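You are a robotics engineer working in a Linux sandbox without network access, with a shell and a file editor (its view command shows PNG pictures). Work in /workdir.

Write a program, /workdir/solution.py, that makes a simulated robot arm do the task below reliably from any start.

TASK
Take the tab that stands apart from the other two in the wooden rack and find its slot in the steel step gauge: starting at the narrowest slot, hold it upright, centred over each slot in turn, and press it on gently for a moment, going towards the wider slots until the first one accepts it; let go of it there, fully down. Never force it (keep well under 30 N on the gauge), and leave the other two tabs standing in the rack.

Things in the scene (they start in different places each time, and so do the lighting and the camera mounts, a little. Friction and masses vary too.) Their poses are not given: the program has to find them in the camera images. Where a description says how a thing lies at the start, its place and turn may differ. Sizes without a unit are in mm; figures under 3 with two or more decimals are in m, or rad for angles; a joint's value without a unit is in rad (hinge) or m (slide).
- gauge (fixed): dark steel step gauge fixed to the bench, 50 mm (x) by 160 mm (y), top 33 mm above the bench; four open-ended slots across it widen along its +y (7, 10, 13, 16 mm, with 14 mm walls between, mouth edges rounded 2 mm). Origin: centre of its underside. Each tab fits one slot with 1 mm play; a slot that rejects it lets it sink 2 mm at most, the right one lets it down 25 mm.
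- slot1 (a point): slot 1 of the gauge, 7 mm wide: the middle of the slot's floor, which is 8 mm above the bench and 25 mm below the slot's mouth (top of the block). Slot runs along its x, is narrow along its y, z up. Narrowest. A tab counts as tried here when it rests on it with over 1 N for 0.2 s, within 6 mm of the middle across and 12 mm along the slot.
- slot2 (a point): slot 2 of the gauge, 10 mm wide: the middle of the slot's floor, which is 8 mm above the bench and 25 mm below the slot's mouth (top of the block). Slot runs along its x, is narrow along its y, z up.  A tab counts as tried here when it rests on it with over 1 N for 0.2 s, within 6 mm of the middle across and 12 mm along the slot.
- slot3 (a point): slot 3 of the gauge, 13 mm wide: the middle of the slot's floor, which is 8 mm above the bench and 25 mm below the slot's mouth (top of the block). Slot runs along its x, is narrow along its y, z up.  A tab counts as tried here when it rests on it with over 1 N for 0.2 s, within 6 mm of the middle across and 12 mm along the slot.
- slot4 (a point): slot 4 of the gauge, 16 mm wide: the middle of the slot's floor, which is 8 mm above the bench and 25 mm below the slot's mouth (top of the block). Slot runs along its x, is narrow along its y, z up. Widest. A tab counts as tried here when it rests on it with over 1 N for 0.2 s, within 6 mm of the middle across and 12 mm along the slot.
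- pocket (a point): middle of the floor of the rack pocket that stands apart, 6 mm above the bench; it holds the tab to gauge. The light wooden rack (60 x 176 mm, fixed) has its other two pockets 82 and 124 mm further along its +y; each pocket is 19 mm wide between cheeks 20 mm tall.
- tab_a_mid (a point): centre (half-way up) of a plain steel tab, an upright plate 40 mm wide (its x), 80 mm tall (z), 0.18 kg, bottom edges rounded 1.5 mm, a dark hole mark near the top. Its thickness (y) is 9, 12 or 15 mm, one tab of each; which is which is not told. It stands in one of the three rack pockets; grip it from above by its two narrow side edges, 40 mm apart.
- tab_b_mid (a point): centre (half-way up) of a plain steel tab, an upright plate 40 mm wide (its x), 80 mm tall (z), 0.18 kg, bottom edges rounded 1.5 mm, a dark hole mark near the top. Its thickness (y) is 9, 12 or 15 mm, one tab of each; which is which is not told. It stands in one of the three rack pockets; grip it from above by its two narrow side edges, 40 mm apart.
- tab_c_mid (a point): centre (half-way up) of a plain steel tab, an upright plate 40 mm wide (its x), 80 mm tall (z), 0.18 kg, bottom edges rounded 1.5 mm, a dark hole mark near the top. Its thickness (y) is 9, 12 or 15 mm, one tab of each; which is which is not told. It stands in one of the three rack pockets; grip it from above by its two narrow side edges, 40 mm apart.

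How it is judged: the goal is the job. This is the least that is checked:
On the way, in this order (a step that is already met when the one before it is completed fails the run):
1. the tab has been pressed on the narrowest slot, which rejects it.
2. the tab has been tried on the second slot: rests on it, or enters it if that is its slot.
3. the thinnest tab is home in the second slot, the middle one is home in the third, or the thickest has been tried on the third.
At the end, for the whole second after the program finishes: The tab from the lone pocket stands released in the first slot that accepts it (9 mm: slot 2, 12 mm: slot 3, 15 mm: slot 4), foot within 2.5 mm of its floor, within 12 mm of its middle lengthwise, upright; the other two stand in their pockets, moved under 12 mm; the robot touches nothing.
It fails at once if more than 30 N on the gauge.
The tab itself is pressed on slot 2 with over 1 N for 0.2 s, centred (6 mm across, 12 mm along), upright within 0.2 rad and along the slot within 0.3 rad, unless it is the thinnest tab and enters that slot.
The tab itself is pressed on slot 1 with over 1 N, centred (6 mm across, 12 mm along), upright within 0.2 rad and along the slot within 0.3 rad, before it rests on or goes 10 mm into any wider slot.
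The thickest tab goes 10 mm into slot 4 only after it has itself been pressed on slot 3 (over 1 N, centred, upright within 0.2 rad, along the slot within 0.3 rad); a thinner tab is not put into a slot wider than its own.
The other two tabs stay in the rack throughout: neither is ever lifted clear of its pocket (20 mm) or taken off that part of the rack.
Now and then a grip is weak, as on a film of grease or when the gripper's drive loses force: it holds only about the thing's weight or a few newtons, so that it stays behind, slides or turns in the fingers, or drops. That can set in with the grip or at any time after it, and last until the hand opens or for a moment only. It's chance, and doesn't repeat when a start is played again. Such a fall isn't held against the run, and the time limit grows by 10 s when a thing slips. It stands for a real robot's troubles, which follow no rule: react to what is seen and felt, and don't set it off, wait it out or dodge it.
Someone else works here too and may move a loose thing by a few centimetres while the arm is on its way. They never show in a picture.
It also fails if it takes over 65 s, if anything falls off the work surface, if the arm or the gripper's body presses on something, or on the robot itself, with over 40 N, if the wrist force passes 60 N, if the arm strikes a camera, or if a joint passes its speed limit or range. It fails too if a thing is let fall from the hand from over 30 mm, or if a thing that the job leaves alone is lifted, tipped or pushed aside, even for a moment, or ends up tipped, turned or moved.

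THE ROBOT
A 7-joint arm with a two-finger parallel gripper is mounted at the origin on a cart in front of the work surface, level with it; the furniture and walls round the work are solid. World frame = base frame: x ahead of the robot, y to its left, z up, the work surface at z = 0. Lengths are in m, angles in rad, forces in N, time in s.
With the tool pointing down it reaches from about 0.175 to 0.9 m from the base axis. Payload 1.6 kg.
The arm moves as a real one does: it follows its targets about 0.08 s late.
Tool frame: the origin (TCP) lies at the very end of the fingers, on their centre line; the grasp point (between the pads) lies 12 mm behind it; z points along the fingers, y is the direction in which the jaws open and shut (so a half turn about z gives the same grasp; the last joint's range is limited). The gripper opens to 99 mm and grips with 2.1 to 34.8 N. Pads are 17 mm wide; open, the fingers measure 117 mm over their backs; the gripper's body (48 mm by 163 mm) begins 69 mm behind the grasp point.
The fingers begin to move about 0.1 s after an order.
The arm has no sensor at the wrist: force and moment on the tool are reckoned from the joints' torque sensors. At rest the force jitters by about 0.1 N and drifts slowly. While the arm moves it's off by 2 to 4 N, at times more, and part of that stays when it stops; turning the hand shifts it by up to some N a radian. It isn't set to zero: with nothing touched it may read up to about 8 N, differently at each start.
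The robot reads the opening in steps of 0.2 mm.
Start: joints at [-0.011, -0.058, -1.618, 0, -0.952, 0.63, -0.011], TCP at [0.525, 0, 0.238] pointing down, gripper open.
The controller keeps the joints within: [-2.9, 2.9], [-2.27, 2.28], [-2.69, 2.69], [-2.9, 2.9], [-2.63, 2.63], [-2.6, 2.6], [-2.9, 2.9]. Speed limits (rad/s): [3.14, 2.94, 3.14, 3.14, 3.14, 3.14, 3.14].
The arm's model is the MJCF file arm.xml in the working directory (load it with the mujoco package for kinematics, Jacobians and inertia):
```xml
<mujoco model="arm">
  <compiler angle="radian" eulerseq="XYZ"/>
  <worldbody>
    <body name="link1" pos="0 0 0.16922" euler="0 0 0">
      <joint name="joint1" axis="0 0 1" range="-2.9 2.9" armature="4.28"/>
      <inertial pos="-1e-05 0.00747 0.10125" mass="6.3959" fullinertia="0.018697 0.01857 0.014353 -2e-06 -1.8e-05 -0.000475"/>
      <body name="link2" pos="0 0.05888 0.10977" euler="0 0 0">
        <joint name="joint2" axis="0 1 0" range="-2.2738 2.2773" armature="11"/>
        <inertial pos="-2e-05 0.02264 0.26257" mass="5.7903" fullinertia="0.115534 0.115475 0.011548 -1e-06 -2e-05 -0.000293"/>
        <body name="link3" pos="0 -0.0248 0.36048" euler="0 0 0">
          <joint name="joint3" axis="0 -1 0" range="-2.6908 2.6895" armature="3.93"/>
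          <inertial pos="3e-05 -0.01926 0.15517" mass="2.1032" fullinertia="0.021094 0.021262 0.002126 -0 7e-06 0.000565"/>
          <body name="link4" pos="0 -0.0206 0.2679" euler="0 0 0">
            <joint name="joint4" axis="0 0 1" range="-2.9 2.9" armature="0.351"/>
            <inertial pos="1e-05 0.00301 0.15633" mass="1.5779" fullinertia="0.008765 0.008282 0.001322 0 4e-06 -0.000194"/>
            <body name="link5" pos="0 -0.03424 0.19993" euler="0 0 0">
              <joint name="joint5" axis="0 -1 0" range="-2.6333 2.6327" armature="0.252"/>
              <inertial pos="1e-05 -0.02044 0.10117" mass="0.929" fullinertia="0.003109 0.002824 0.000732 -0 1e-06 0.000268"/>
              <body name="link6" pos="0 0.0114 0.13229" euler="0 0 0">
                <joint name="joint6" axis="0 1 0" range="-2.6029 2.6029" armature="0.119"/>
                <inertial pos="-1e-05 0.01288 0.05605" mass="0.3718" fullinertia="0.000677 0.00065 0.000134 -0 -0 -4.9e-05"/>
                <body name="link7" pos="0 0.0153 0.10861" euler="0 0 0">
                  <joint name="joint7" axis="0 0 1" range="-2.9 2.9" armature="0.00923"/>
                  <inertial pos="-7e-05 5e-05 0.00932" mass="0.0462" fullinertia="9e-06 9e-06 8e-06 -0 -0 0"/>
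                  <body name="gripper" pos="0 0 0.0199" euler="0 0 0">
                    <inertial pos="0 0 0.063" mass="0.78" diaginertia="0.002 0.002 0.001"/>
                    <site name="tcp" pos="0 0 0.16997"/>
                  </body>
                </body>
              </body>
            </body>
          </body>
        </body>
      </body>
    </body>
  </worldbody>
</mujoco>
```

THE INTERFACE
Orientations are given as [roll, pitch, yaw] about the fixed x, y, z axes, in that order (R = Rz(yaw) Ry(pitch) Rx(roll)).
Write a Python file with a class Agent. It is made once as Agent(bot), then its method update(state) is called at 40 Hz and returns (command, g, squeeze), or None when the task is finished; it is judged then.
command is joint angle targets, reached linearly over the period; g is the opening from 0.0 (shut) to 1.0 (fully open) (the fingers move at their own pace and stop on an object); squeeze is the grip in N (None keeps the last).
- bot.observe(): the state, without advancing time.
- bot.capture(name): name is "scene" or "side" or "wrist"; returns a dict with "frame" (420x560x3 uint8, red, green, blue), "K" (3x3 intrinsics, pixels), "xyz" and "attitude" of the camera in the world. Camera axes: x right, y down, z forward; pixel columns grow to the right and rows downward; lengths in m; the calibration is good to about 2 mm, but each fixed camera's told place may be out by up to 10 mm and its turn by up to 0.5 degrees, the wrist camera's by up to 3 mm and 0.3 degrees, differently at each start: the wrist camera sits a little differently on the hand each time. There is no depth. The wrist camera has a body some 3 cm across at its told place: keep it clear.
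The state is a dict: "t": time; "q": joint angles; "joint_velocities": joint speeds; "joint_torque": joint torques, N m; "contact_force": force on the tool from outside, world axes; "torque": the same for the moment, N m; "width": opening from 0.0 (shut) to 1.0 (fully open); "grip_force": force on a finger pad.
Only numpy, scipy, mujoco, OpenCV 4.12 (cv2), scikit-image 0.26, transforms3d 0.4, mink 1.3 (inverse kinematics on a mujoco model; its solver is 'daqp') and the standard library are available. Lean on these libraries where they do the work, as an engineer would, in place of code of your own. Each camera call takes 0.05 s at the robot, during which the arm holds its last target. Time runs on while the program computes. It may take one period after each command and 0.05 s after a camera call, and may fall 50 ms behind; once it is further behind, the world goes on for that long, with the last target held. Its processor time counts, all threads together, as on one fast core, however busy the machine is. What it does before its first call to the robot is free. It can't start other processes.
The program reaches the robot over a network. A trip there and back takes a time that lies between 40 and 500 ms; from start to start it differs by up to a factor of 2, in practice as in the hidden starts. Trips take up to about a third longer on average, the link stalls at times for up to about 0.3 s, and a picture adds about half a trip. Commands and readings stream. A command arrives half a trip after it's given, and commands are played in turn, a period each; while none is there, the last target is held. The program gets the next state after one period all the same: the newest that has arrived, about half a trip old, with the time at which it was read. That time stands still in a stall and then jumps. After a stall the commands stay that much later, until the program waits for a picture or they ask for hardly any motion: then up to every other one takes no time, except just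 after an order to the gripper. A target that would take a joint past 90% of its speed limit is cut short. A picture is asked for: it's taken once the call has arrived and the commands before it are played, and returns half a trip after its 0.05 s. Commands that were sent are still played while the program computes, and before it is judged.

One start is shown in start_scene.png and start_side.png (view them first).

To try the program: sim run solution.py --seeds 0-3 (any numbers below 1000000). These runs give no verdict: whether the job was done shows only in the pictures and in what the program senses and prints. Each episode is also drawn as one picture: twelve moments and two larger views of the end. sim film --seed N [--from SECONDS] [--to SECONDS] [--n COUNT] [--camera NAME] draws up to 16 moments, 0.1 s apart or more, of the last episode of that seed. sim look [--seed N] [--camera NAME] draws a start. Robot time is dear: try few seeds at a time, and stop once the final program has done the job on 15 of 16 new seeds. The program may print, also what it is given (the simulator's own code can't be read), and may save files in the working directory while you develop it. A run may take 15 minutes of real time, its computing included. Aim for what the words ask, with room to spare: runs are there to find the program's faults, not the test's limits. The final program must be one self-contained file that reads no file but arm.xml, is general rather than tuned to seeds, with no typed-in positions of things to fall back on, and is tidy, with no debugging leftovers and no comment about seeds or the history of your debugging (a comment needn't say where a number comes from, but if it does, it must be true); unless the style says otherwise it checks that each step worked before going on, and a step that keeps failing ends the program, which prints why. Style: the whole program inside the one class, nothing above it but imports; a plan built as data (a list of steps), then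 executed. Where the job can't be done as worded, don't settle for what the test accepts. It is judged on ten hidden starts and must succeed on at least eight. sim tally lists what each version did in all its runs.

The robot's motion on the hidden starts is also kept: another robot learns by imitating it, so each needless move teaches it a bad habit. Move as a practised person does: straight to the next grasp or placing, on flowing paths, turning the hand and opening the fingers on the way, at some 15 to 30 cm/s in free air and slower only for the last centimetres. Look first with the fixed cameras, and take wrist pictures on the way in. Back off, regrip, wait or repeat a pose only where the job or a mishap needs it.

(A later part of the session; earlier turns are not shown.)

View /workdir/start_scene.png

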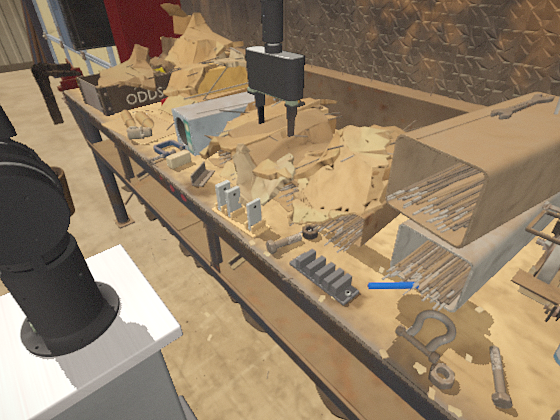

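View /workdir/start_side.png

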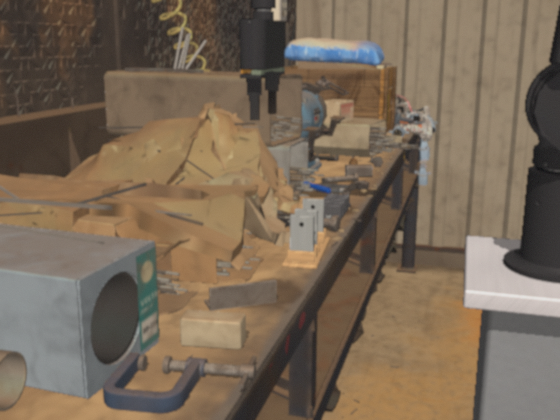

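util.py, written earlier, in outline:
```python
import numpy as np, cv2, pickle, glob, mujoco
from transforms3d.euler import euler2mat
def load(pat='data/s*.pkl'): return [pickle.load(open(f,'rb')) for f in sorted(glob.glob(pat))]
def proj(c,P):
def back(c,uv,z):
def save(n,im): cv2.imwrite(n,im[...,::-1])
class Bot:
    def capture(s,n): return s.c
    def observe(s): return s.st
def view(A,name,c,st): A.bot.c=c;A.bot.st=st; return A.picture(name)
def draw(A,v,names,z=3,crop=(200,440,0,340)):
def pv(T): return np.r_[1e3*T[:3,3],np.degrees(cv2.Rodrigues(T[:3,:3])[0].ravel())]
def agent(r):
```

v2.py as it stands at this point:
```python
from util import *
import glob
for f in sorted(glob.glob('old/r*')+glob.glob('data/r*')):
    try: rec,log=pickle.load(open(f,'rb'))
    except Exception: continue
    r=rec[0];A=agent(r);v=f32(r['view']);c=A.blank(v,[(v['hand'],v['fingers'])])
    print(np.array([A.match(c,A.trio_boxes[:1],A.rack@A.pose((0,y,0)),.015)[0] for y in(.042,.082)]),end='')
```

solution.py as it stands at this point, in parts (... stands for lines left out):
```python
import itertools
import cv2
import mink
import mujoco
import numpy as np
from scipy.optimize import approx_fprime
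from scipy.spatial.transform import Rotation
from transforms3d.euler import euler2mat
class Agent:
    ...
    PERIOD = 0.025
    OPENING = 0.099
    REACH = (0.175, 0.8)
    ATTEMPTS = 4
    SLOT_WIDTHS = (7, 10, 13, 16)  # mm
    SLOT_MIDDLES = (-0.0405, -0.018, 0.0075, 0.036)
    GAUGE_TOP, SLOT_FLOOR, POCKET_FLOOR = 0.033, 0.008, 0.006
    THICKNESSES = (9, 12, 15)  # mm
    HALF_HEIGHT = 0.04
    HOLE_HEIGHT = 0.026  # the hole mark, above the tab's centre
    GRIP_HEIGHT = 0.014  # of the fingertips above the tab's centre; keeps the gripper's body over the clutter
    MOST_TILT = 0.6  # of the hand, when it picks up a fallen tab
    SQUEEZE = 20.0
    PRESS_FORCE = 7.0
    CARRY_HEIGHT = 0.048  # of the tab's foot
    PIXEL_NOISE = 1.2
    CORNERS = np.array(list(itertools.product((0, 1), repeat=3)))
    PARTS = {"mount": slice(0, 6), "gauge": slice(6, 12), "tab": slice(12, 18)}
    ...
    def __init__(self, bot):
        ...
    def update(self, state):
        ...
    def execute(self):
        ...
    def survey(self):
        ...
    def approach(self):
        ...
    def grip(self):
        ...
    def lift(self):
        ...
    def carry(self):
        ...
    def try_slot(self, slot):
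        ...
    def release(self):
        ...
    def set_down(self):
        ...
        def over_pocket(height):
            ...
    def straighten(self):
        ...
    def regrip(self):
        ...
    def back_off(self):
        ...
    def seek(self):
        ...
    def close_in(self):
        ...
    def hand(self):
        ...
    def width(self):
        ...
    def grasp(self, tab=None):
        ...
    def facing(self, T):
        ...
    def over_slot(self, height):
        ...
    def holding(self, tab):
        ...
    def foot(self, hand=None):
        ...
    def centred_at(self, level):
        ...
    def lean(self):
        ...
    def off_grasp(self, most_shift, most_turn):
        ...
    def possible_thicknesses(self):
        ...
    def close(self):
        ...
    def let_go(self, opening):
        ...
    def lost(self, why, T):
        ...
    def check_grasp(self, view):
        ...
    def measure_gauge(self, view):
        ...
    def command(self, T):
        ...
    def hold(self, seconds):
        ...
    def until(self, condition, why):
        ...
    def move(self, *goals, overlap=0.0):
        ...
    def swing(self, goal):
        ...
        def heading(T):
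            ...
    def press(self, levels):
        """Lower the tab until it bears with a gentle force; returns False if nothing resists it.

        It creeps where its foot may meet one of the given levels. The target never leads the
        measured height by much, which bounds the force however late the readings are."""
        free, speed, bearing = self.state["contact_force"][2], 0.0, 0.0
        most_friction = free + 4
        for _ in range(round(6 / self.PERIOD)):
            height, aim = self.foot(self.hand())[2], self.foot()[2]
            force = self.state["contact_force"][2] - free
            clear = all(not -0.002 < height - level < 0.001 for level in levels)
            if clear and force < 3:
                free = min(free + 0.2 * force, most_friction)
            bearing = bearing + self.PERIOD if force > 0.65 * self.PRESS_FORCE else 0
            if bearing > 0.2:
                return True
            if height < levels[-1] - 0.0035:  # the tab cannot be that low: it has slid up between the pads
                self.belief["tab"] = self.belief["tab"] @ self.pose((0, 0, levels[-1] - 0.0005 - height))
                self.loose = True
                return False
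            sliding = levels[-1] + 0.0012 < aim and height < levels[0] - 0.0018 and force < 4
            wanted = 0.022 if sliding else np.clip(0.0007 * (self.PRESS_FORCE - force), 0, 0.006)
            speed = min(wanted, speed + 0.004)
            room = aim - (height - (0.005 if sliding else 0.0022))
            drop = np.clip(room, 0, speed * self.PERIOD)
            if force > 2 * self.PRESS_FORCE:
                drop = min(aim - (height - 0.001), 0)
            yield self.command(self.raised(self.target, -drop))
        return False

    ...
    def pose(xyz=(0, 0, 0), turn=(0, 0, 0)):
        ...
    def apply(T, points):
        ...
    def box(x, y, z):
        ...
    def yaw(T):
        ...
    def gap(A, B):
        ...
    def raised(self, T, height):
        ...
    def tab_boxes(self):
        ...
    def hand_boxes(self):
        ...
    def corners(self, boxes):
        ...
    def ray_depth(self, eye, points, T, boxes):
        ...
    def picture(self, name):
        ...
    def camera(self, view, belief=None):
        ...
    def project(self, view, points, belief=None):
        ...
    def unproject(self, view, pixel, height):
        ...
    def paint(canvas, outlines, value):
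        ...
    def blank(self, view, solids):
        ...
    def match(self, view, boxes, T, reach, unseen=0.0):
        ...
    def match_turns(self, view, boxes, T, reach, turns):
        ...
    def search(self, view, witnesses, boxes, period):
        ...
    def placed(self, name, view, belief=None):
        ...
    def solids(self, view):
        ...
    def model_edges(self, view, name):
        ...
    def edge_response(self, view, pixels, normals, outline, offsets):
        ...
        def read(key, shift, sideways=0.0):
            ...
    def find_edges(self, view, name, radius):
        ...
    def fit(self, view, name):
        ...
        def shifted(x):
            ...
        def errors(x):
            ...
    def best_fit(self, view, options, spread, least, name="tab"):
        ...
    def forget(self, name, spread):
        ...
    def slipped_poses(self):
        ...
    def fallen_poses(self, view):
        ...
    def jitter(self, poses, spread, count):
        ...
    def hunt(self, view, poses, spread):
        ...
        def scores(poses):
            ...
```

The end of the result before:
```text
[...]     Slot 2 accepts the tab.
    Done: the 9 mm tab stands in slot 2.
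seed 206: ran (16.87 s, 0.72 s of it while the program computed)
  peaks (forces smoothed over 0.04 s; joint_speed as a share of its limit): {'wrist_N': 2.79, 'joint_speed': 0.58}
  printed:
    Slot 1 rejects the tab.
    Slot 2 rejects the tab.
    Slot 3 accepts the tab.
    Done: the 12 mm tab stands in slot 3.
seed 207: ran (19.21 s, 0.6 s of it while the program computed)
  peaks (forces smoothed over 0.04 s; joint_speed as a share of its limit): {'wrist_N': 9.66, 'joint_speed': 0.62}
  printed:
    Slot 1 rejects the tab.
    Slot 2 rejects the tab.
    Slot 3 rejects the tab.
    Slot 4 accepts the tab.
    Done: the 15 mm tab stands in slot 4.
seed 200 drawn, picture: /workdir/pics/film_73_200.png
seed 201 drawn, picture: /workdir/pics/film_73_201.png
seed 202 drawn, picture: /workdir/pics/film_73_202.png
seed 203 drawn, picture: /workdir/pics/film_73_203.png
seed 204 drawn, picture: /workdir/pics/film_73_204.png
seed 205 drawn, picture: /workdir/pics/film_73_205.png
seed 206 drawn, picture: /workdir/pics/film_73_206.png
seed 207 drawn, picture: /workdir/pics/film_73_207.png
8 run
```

```bash
cd /workdir; cat > v2.py <<'E'
from util import *
import glob
out=[]
for f in sorted(glob.glob('old/r*_n*'))[-12:]+sorted(glob.glob('data/r*')):
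    try: rec,log=pickle.load(open(f,'rb'))
    except Exception: continue
    t=np.array([l[0]['t'] for l in log]);T=np.array([l[1][:3,3] for l in log]);z=np.array([l[2][2,3] for l in log]);F=np.array([l[0]['contact_force'][2] for l in log])
    for r in rec:
        if not r['held']: continue
        e=np.searchsorted(t,r['t']-.05)-1
        s=e
        while s>0 and np.linalg.norm(T[s-1,:2]-T[e,:2])<1e-6 and T[s-1,2]-T[s,2]<.00016: s-=1
        if 15<e-s<70 and F[e]-F[s]>4 and z[e]>.06:
            k=s+np.argmax(z[s:e+1]<z[e]+.0009); out.append((F[s:k+1].max()-F[s],F[e]-F[s],F[e]-F[s:k+1].max()))
o=np.unique(np.round(out,1),axis=0);print(len(o));print(o.T)
E
python v2.py
```

View /workdir/pics/film_73_206.png

```text
35
[[ 0.   0.   0.1  0.1  0.4  0.4  0.5  0.6  0.7  0.7  0.8  0.8  0.9  1.   1.1  1.1  1.3  1.3  1.3  1.3  1.4  1.6  1.9  2.1  2.9  3.1  3.4  3.4  3.5  4.   4.2  5.3  6.8
   6.9  8. ]
 [ 7.2  8.1  9.3 10.7  8.8  9.1 11.   7.1  7.3  9.9  8.8 10.8  8.3  9.2 10.2 11.   8.9  9.1  9.4 11.   9.3 10.1  9.6  9.6 10.6  8.8  9.4 10.6  8.6  6.7  6.4  5.2  9.
   9.3  6.1]
 [ 7.2  8.1  9.2 10.7  8.4  8.8 10.4  6.5  6.6  9.2  8.  10.   7.4  8.3  9.2  9.9  7.6  7.8  8.1  9.8  7.9  8.5  7.7  7.5  7.7  5.7  6.   7.2  5.1  2.7  2.2 -0.1  2.3
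   2.4 -1.9]]
```

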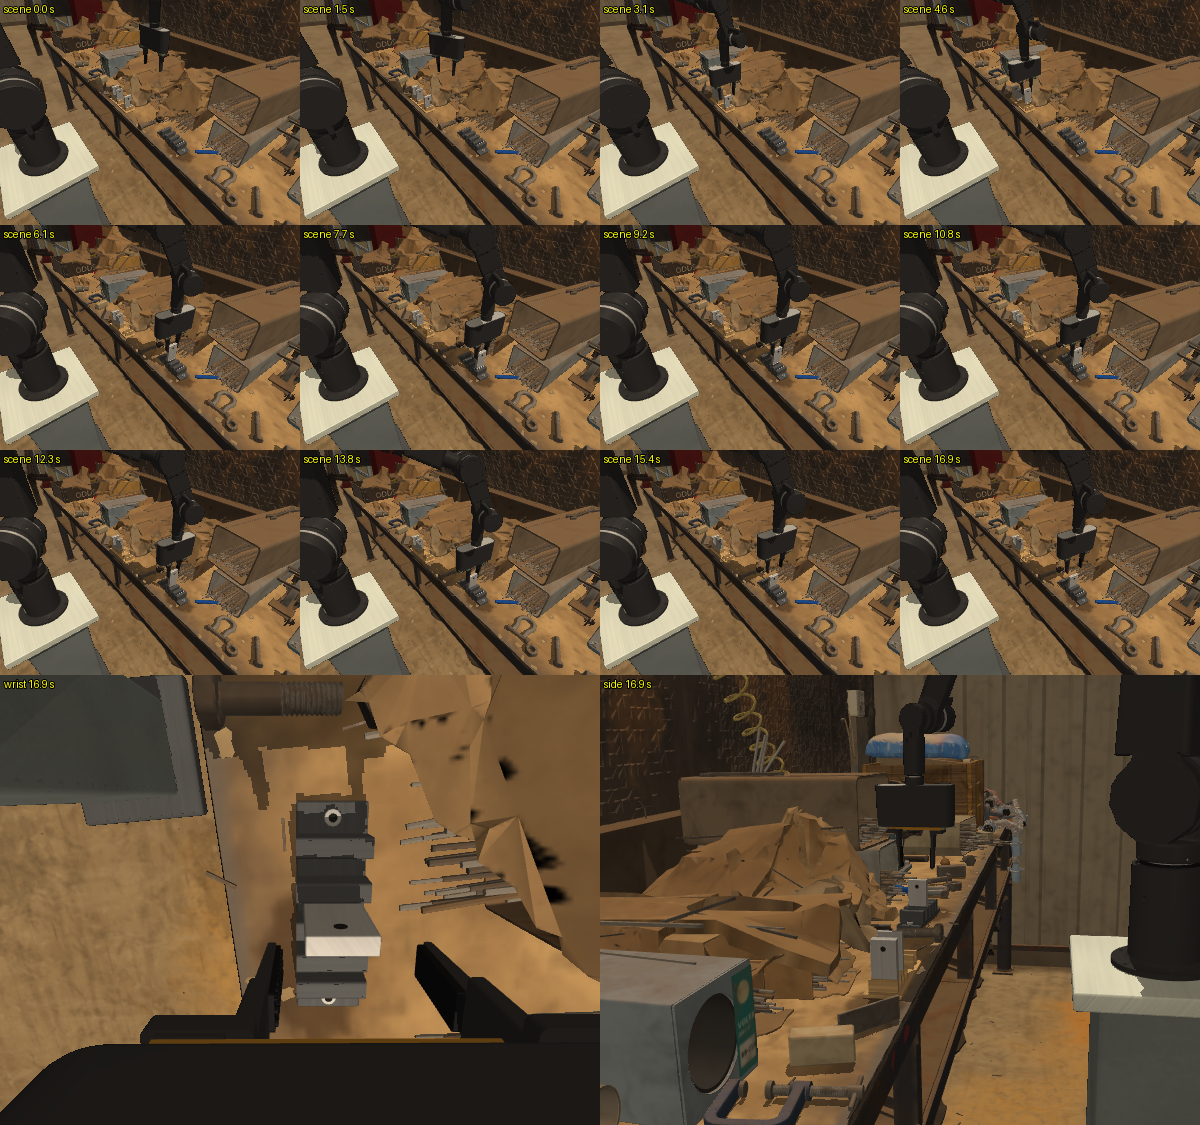

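```bash
cd /workdir; python - <<'E'
s=open('solution.py').read()
def rep(a,b):
    global s
    assert s.count(a)==1,a
    s=s.replace(a,b)
rep('''            clear = all(not -0.002 < height - level < 0.001 for level in levels)
            if clear and force < 3:
                free = min(free + 0.2 * force, most_friction)
''','''            if not any(-0.004 < height - level < 0.0003 for level in levels):  # so far it is only the joints' friction
                free = min(free + 0.3 * force, most_friction)
''')
open('solution.py','w').write(s)
E
. t.sh; t few 0 200,201,203; t stay 0 204;  t drop 0.02 205
```

```text
seed 200: ran (16.02 s, 0.6 s of it while the program computed)
  peaks (forces smoothed over 0.04 s; joint_speed as a share of its limit): {'wrist_N': 6.91, 'joint_speed': 0.59}
  printed:
       2.8 fit tab [0.66, 0.47, 0.48] True th=9 [471.14  79.33  46.    -0.01   0.02  17.58] [-0.02  0.6  -1.65]
       4.7 fit tab [0.99, 0.99, 0.6] True th=9 [-0.03 -0.03 -0.58  0.11  0.06  0.03] [ 0.89  0.15 -3.57]
       4.7 fit tab [0.99, 0.79, 0.73] True th=9 [-0.02 -0.03 -0.5   0.13  0.06  0.03] [ 0.75  0.01 -3.93]
       7.2 fit tab [0.91, 0.74, 0.72] True th=9 [ 0.01 -0.04 -0.67  0.21  0.08  0.05] [ 0.71 -0.13 -4.01]
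       7.2 fit gauge [0.92, 0.57] True th=9 [ 452.02 -310.27    0.01    0.     -0.     -9.49] [ 0.76 -0.17 -3.7 ]
       INJECT few at 7.02
       8.8 press True 1.0s df=7.6 [ 0.55 -0.36 30.67]
       9.0 fit tab [0.95] True th=9 [-0.05 -0.08 -0.63  0.15  0.15  0.08] [ 0.72 -0.16 -3.7 ]
    The grip is weak: taking the tab afresh.
       9.9 fit tab [0.64, 0.94, 0.5] True th=9 [ 0.03 -0.16 -0.43  0.03  0.08  0.03] [ 0.66 -0.13 -3.67]
       9.9 fit tab [0.94] True th=9 [ 0.03 -0.16 -0.44  0.04  0.07  0.03] [ 0.61 -0.11 -3.66]
    Slot 1 rejects the tab.
       13.5 press True 2.8s df=8.5 [ 0.09 -0.27  6.32]
       13.6 fit tab [0.93] True th=9 [ 0.04 -0.18 -0.62  0.03  0.1   0.04] [ 0.59 -0.12 -3.69]
    Slot 2 accepts the tab.
       14.7 fit tab [0.84] True th=9 [ 448.94 -328.2    47.81    0.25    0.01   -9.59] [ 0.58 -0.13 -3.72]
    Done: the 9 mm tab stands in slot 2.
seed 201: ran (18.63 s, 0.63 s of it while the program computed)
  peaks (forces smoothed over 0.04 s; joint_speed as a share of its limit): {'wrist_N': 10.11, 'joint_speed': 0.68}
  printed:
       2.7 fit tab [0.57, 0.7, 0.95] True th=15 [454.19 -31.83  45.99   0.01  -0.01   8.18] [-0.01  0.3  -2.61]
       4.6 fit tab [0.96, 0.92, 0.58] True th=15 [-2.47  0.18 -0.49  0.08  0.02 -0.02] [-1.16  0.2  -3.14]
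       4.6 fit tab [0.78, 0.79, 0.97] True th=15 [-2.46  0.18 -0.47  0.09  0.03 -0.03] [-1.3   0.13 -3.32]
       6.1 fit tab [0.79, 0.79, 0.99] True th=15 [-2.4   0.14 -0.55  0.06  0.02 -0.08] [-1.43  0.09 -3.45]
       6.1 fit gauge [0.98, 0.6] True th=15 [ 431.4  -235.22    0.02    0.      0.      2.15] [-1.34  0.01 -3.05]
       INJECT few at 5.92
       7.5 press True 0.8s df=5.7 [ 0.38 -0.62 32.54]
       7.7 fit tab [1.0] True th=15 [-2.4   0.06 -0.39  0.05  0.04 -0.11] [-1.44 -0.07 -3.1 ]
    The grip is weak: taking the tab afresh.
       8.6 fit tab [0.99, 0.54, 0.52] True th=15 [-2.45 -0.37  0.09  0.21  0.02 -0.04] [-1.53 -0.22 -2.99]
       8.6 fit tab [0.99] True th=15 [-2.44 -0.34  0.01  0.18  0.02 -0.03] [-1.6  -0.31 -2.94]
    Slot 1 rejects the tab.
       10.3 press True 0.9s df=7.2 [ 0.57 -0.62 32.2 ]
       10.5 fit tab [1.0] True th=15 [-2.41 -0.37 -0.1   0.2   0.03 -0.07] [-1.67 -0.35 -2.97]
    Slot 2 rejects the tab.
       12.3 press True 1.0s df=9.1 [ 0.85 -0.76 31.07]
       12.5 fit tab [1.0] True th=15 [-2.41 -0.4  -0.25  0.21  0.04 -0.1 ] [-1.73 -0.37 -3.01]
    Slot 3 rejects the tab.
       16.0 press True 2.7s df=11.7 [ 0.09 -0.37  7.11]
       16.2 fit tab [0.98] True th=15 [-2.4  -0.43 -0.32  0.22  0.07 -0.12] [-1.78 -0.4  -3.03]
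    Slot 4 accepts the tab.
       17.3 fit tab [1.0] True th=15 [ 430.08 -199.18   47.54    0.15   -0.01    2.21] [-1.8  -0.41 -3.08]
    Done: the 15 mm tab stands in slot 4.
seed 203: ran (16.54 s, 0.61 s of it while the program computed)
  peaks (forces smoothed over 0.04 s; joint_speed as a share of its limit): {'wrist_N': 7.1, 'joint_speed': 0.7}
  printed:
       2.2 fit tab [0.71, 0.97, 0.56] True th=12 [436.85 -48.35  45.99  -0.01   0.01 -14.23] [-0.29  0.33 -3.17]
       4.0 fit tab [0.95, 0.93, 0.88] True th=12 [-2.45 -0.07 -0.51  0.16  0.02 -0.01] [-2.   -0.02 -4.15]
       4.0 fit tab [0.75, 0.96, 0.75] True th=12 [-2.43 -0.08 -0.49  0.18  0.03 -0.01] [-2.22 -0.23 -4.57]
       6.0 fit tab [0.75, 0.9, 0.74] True th=12 [-2.48 -0.07 -0.51  0.32  0.08 -0.01] [-2.28 -0.38 -4.53]
       6.0 fit gauge [0.82, 0.53] True th=12 [ 451.54 -328.28    0.      0.      0.     -7.97] [-2.29 -0.38 -4.45]
       INJECT few at 5.79
       7.6 press True 1.0s df=4.4 [ 0.51 -0.39 31.66]
       7.7 fit tab [0.92] True th=12 [-2.52 -0.13  0.24  0.35  0.17 -0.02] [-2.46 -0.51 -4.5 ]
    The grip is weak: taking the tab afresh.
       8.6 fit tab [0.96, 0.64, 0.58] True th=12 [-2.48 -0.42  0.67  0.45  0.06 -0.01] [-2.59 -0.63 -4.47]
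       8.6 fit tab [0.95] True th=12 [-2.47 -0.4   0.63  0.44  0.06 -0.01] [-2.71 -0.72 -4.47]
    Slot 1 rejects the tab.
       10.4 press True 1.0s df=6.1 [ 0.31 -0.42 30.97]
       10.6 fit tab [0.95] True th=12 [-2.49 -0.41  0.57  0.45  0.13 -0.01] [-2.82 -0.77 -4.52]
    Slot 2 rejects the tab.
       14.0 press True 2.6s df=10.4 [ 0.1  -0.16  7.12]
       14.2 fit tab [0.92] True th=12 [-2.44 -0.43  0.48  0.5   0.16 -0.02] [-2.9  -0.84 -4.57]
    Slot 3 accepts the tab.
       15.2 fit tab [0.96] True th=12 [ 452.86 -320.7    47.69    0.14   -0.     -8.4 ] [-2.93 -0.86 -4.61]
    Done: the 12 mm tab stands in slot 3.
seed 200 drawn, picture: /workdir/pics/film_76_200.png
seed 201 drawn, picture: /workdir/pics/film_76_201.png
seed 203 drawn, picture: /workdir/pics/film_76_203.png
3 run
seed 204: ran (20.33 s, 0.77 s of it while the program computed)
  peaks (forces smoothed over 0.04 s; joint_speed as a share of its limit): {'wrist_N': 7.84, 'joint_speed': 0.66}
  printed:
       2.3 fit tab [0.71, 0.95, 0.67] True th=12 [435.44  -3.83  45.99  -0.02   0.04 -11.4 ] [-0.2   0.19 -2.78]
       INJECT stay at 3.50
    4.0 s, lift: the tab has left the fingers
       5.5 fit tab [0.97, 0.97, 0.97, 0.97, 0.97] True th=12 [434.32  -3.47  45.71   0.11   0.28 -11.58] [-0.13  0.21 -3.06]
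       6.4 fit tab [0.93, 0.92, 0.92, 0.93, 0.92] True th=12 [434.55  -4.35  44.67   0.14   0.45 -11.17] [-0.06  0.29 -3.46]
       8.4 fit tab [0.99, 0.99, 0.61] True th=12 [-0.05  0.02 -0.32  0.21  0.04  0.02] [ 0.69 -0.08 -3.22]
       8.4 fit tab [0.82, 0.99, 0.85] True th=12 [-0.05  0.03 -0.34  0.18  0.03  0.02] [ 0.67 -0.2  -3.16]
       10.1 fit tab [0.79, 0.96, 0.77] True th=12 [-0.08  0.07 -0.34  0.29  0.06  0.  ] [ 0.63 -0.25 -3.08]
       10.1 fit gauge [0.8, 0.54] True th=12 [ 470.76 -227.07    0.01   -0.      0.     -7.98] [ 0.55 -0.26 -2.86]
       11.8 press True 1.1s df=6.9 [ 0.57 -0.54 31.11]
       12.0 fit tab [0.97] True th=12 [-0.09  0.06 -0.51  0.29  0.07 -0.02] [ 0.51 -0.27 -2.87]
    Slot 1 rejects the tab.
       13.9 press True 1.2s df=10.5 [ 0.54 -0.47 30.1 ]
       14.1 fit tab [0.98] True th=12 [-0.08  0.05 -0.55  0.26  0.08 -0.02] [ 0.5  -0.26 -2.88]
    Slot 2 rejects the tab.
       17.7 press True 2.8s df=11.5 [ 0.13 -0.26  6.32]
       17.9 fit tab [0.98] True th=12 [-0.07  0.03 -0.66  0.28  0.08 -0.02] [ 0.49 -0.28 -2.89]
    Slot 3 accepts the tab.
       19.0 fit tab [0.89] True th=12 [ 471.87 -219.49   47.53    0.01    0.07   -8.04] [ 0.46 -0.29 -2.95]
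    Done: the 12 mm tab stands in slot 3.
seed 204 drawn, picture: /workdir/pics/film_77_204.png
1 run
seed 205: ran (32.24 s, 1.53 s of it while the program computed)
  peaks (forces smoothed over 0.04 s; joint_speed as a share of its limit): {'wrist_N': 15.66, 'joint_speed': 0.73}
  printed:
       2.6 fit tab [0.97, 0.59, 0.66] True th=9 [420.51 -55.74  46.     0.05   0.01  -6.91] [-0.13 -0.07 -0.9 ]
       4.6 fit tab [0.93, 0.95, 0.61] True th=9 [-0.05  0.14 -0.53  0.36  0.01 -0.06] [ 1.55 -0.57 -1.73]
       4.6 fit tab [0.95, 0.77, 0.78] True th=9 [-0.05  0.15 -0.48  0.34  0.01 -0.06] [ 1.46 -0.75 -1.88]
       INJECT drop at 4.99
    5.6 s, carry: the tab has left the fingers
       7.1 fit tab [0.94, 0.94, 0.88, 0.81, 0.91] True th=9 [ 448.38 -122.95   14.1    77.26    6.32    7.06] [ 1.47 -0.75 -1.9 ]
       9.8 fit tab [0.81, 0.83, 0.84, 0.75, 0.75] True th=9 [ 448.25 -128.27   16.13  -16.97  109.16 -141.94] [ 1.49 -0.72 -1.77]
       12.0 fit tab [0.17, 0.34, 0.09] False th=9 [ -0.    -3.39   5.05 -48.13   0.     0.  ] [ 1.49 -0.72 -1.77]
       12.0 fit tab [0.34, 0.34, 0.29] False th=9 [ -0.    -3.39   5.05 -48.13   0.     0.  ] [ 1.49 -0.72 -1.77]
       12.0 fit tab [0.48, 0.36, 0.35, 0.69, 0.64, 0.66, 0.62, 0.69] True th=9 [  0.17  -2.09   7.15 -41.92  -0.26   0.18] [ 1.5  -0.73 -1.84]
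    12.0 s, lift: the tab sits askew in the fingers
       15.4 fit tab [0.64, 0.43, 0.42] False th=9 [  0.17  -2.09   7.15 -41.92  -0.26   0.18] [ 1.5  -0.73 -1.84]
       15.4 fit tab [0.73, 0.53, 0.45, 0.76, 0.7, 0.72, 0.68, 0.66] True th=9 [  0.33  -2.75   6.43 -42.79  -0.61  -0.44] [ 1.57 -0.75 -1.91]
       17.3 press True 0.9s df=10.5 [-81.47 329.07   8.64]
       17.6 fit tab [0.62, 0.41, 0.48] False th=9 [  0.33  -2.75   6.43 -42.79  -0.61  -0.44] [ 1.57 -0.75 -1.91]
       17.6 fit tab [0.66, 0.43, 0.47, 0.59, 0.6, 0.55, 0.51, 0.56] True th=9 [  0.29  -2.76   6.48 -43.3   -0.61  -0.51] [ 1.57 -0.72 -1.89]
       19.8 fit tab [0.97, 0.64, 0.73] True th=9 [419.13 -53.84  46.     0.01   0.03  -8.51] [ 1.55 -0.74 -1.88]
       21.8 fit tab [0.64, 0.94, 0.56] True th=9 [ 0.01 -0.04 -0.49  0.06  0.03 -0.01] [ 1.5  -0.84 -2.01]
       21.8 fit tab [0.94, 0.76, 0.75] True th=9 [ 0.02 -0.02 -0.49  0.06  0.02 -0.01] [ 1.46 -0.9  -2.1 ]
       23.9 fit tab [0.97, 0.81, 0.78] True th=9 [-0.08  0.02 -0.64  0.22  0.12 -0.01] [ 1.38 -1.   -2.06]
       23.9 fit gauge [0.9, 0.77] True th=9 [ 464.92 -347.89    0.02    0.      0.     -9.15] [ 1.37 -1.05 -1.89]
       25.5 press True 1.0s df=10.3 [ 0.55 -0.78 31.12]
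       25.7 fit tab [0.98] True th=9 [-0.13 -0.01 -0.73  0.19  0.22 -0.03] [ 1.29 -1.06 -1.89]
    Slot 1 rejects the tab.
       29.4 press True 2.9s df=12.2 [ 0.13 -0.29  7.35]
       29.7 fit tab [0.98] True th=9 [-0.07 -0.04 -0.9   0.2   0.22 -0.06] [ 1.27 -1.08 -1.92]
    Slot 2 accepts the tab.
       30.8 fit tab [1.0] True th=9 [ 462.09 -365.59   48.01    0.17    0.07   -8.98] [ 1.25 -1.09 -1.92]
    Done: the 9 mm tab stands in slot 2.
seed 205 drawn, picture: /workdir/pics/film_78_205.png
1 run
```

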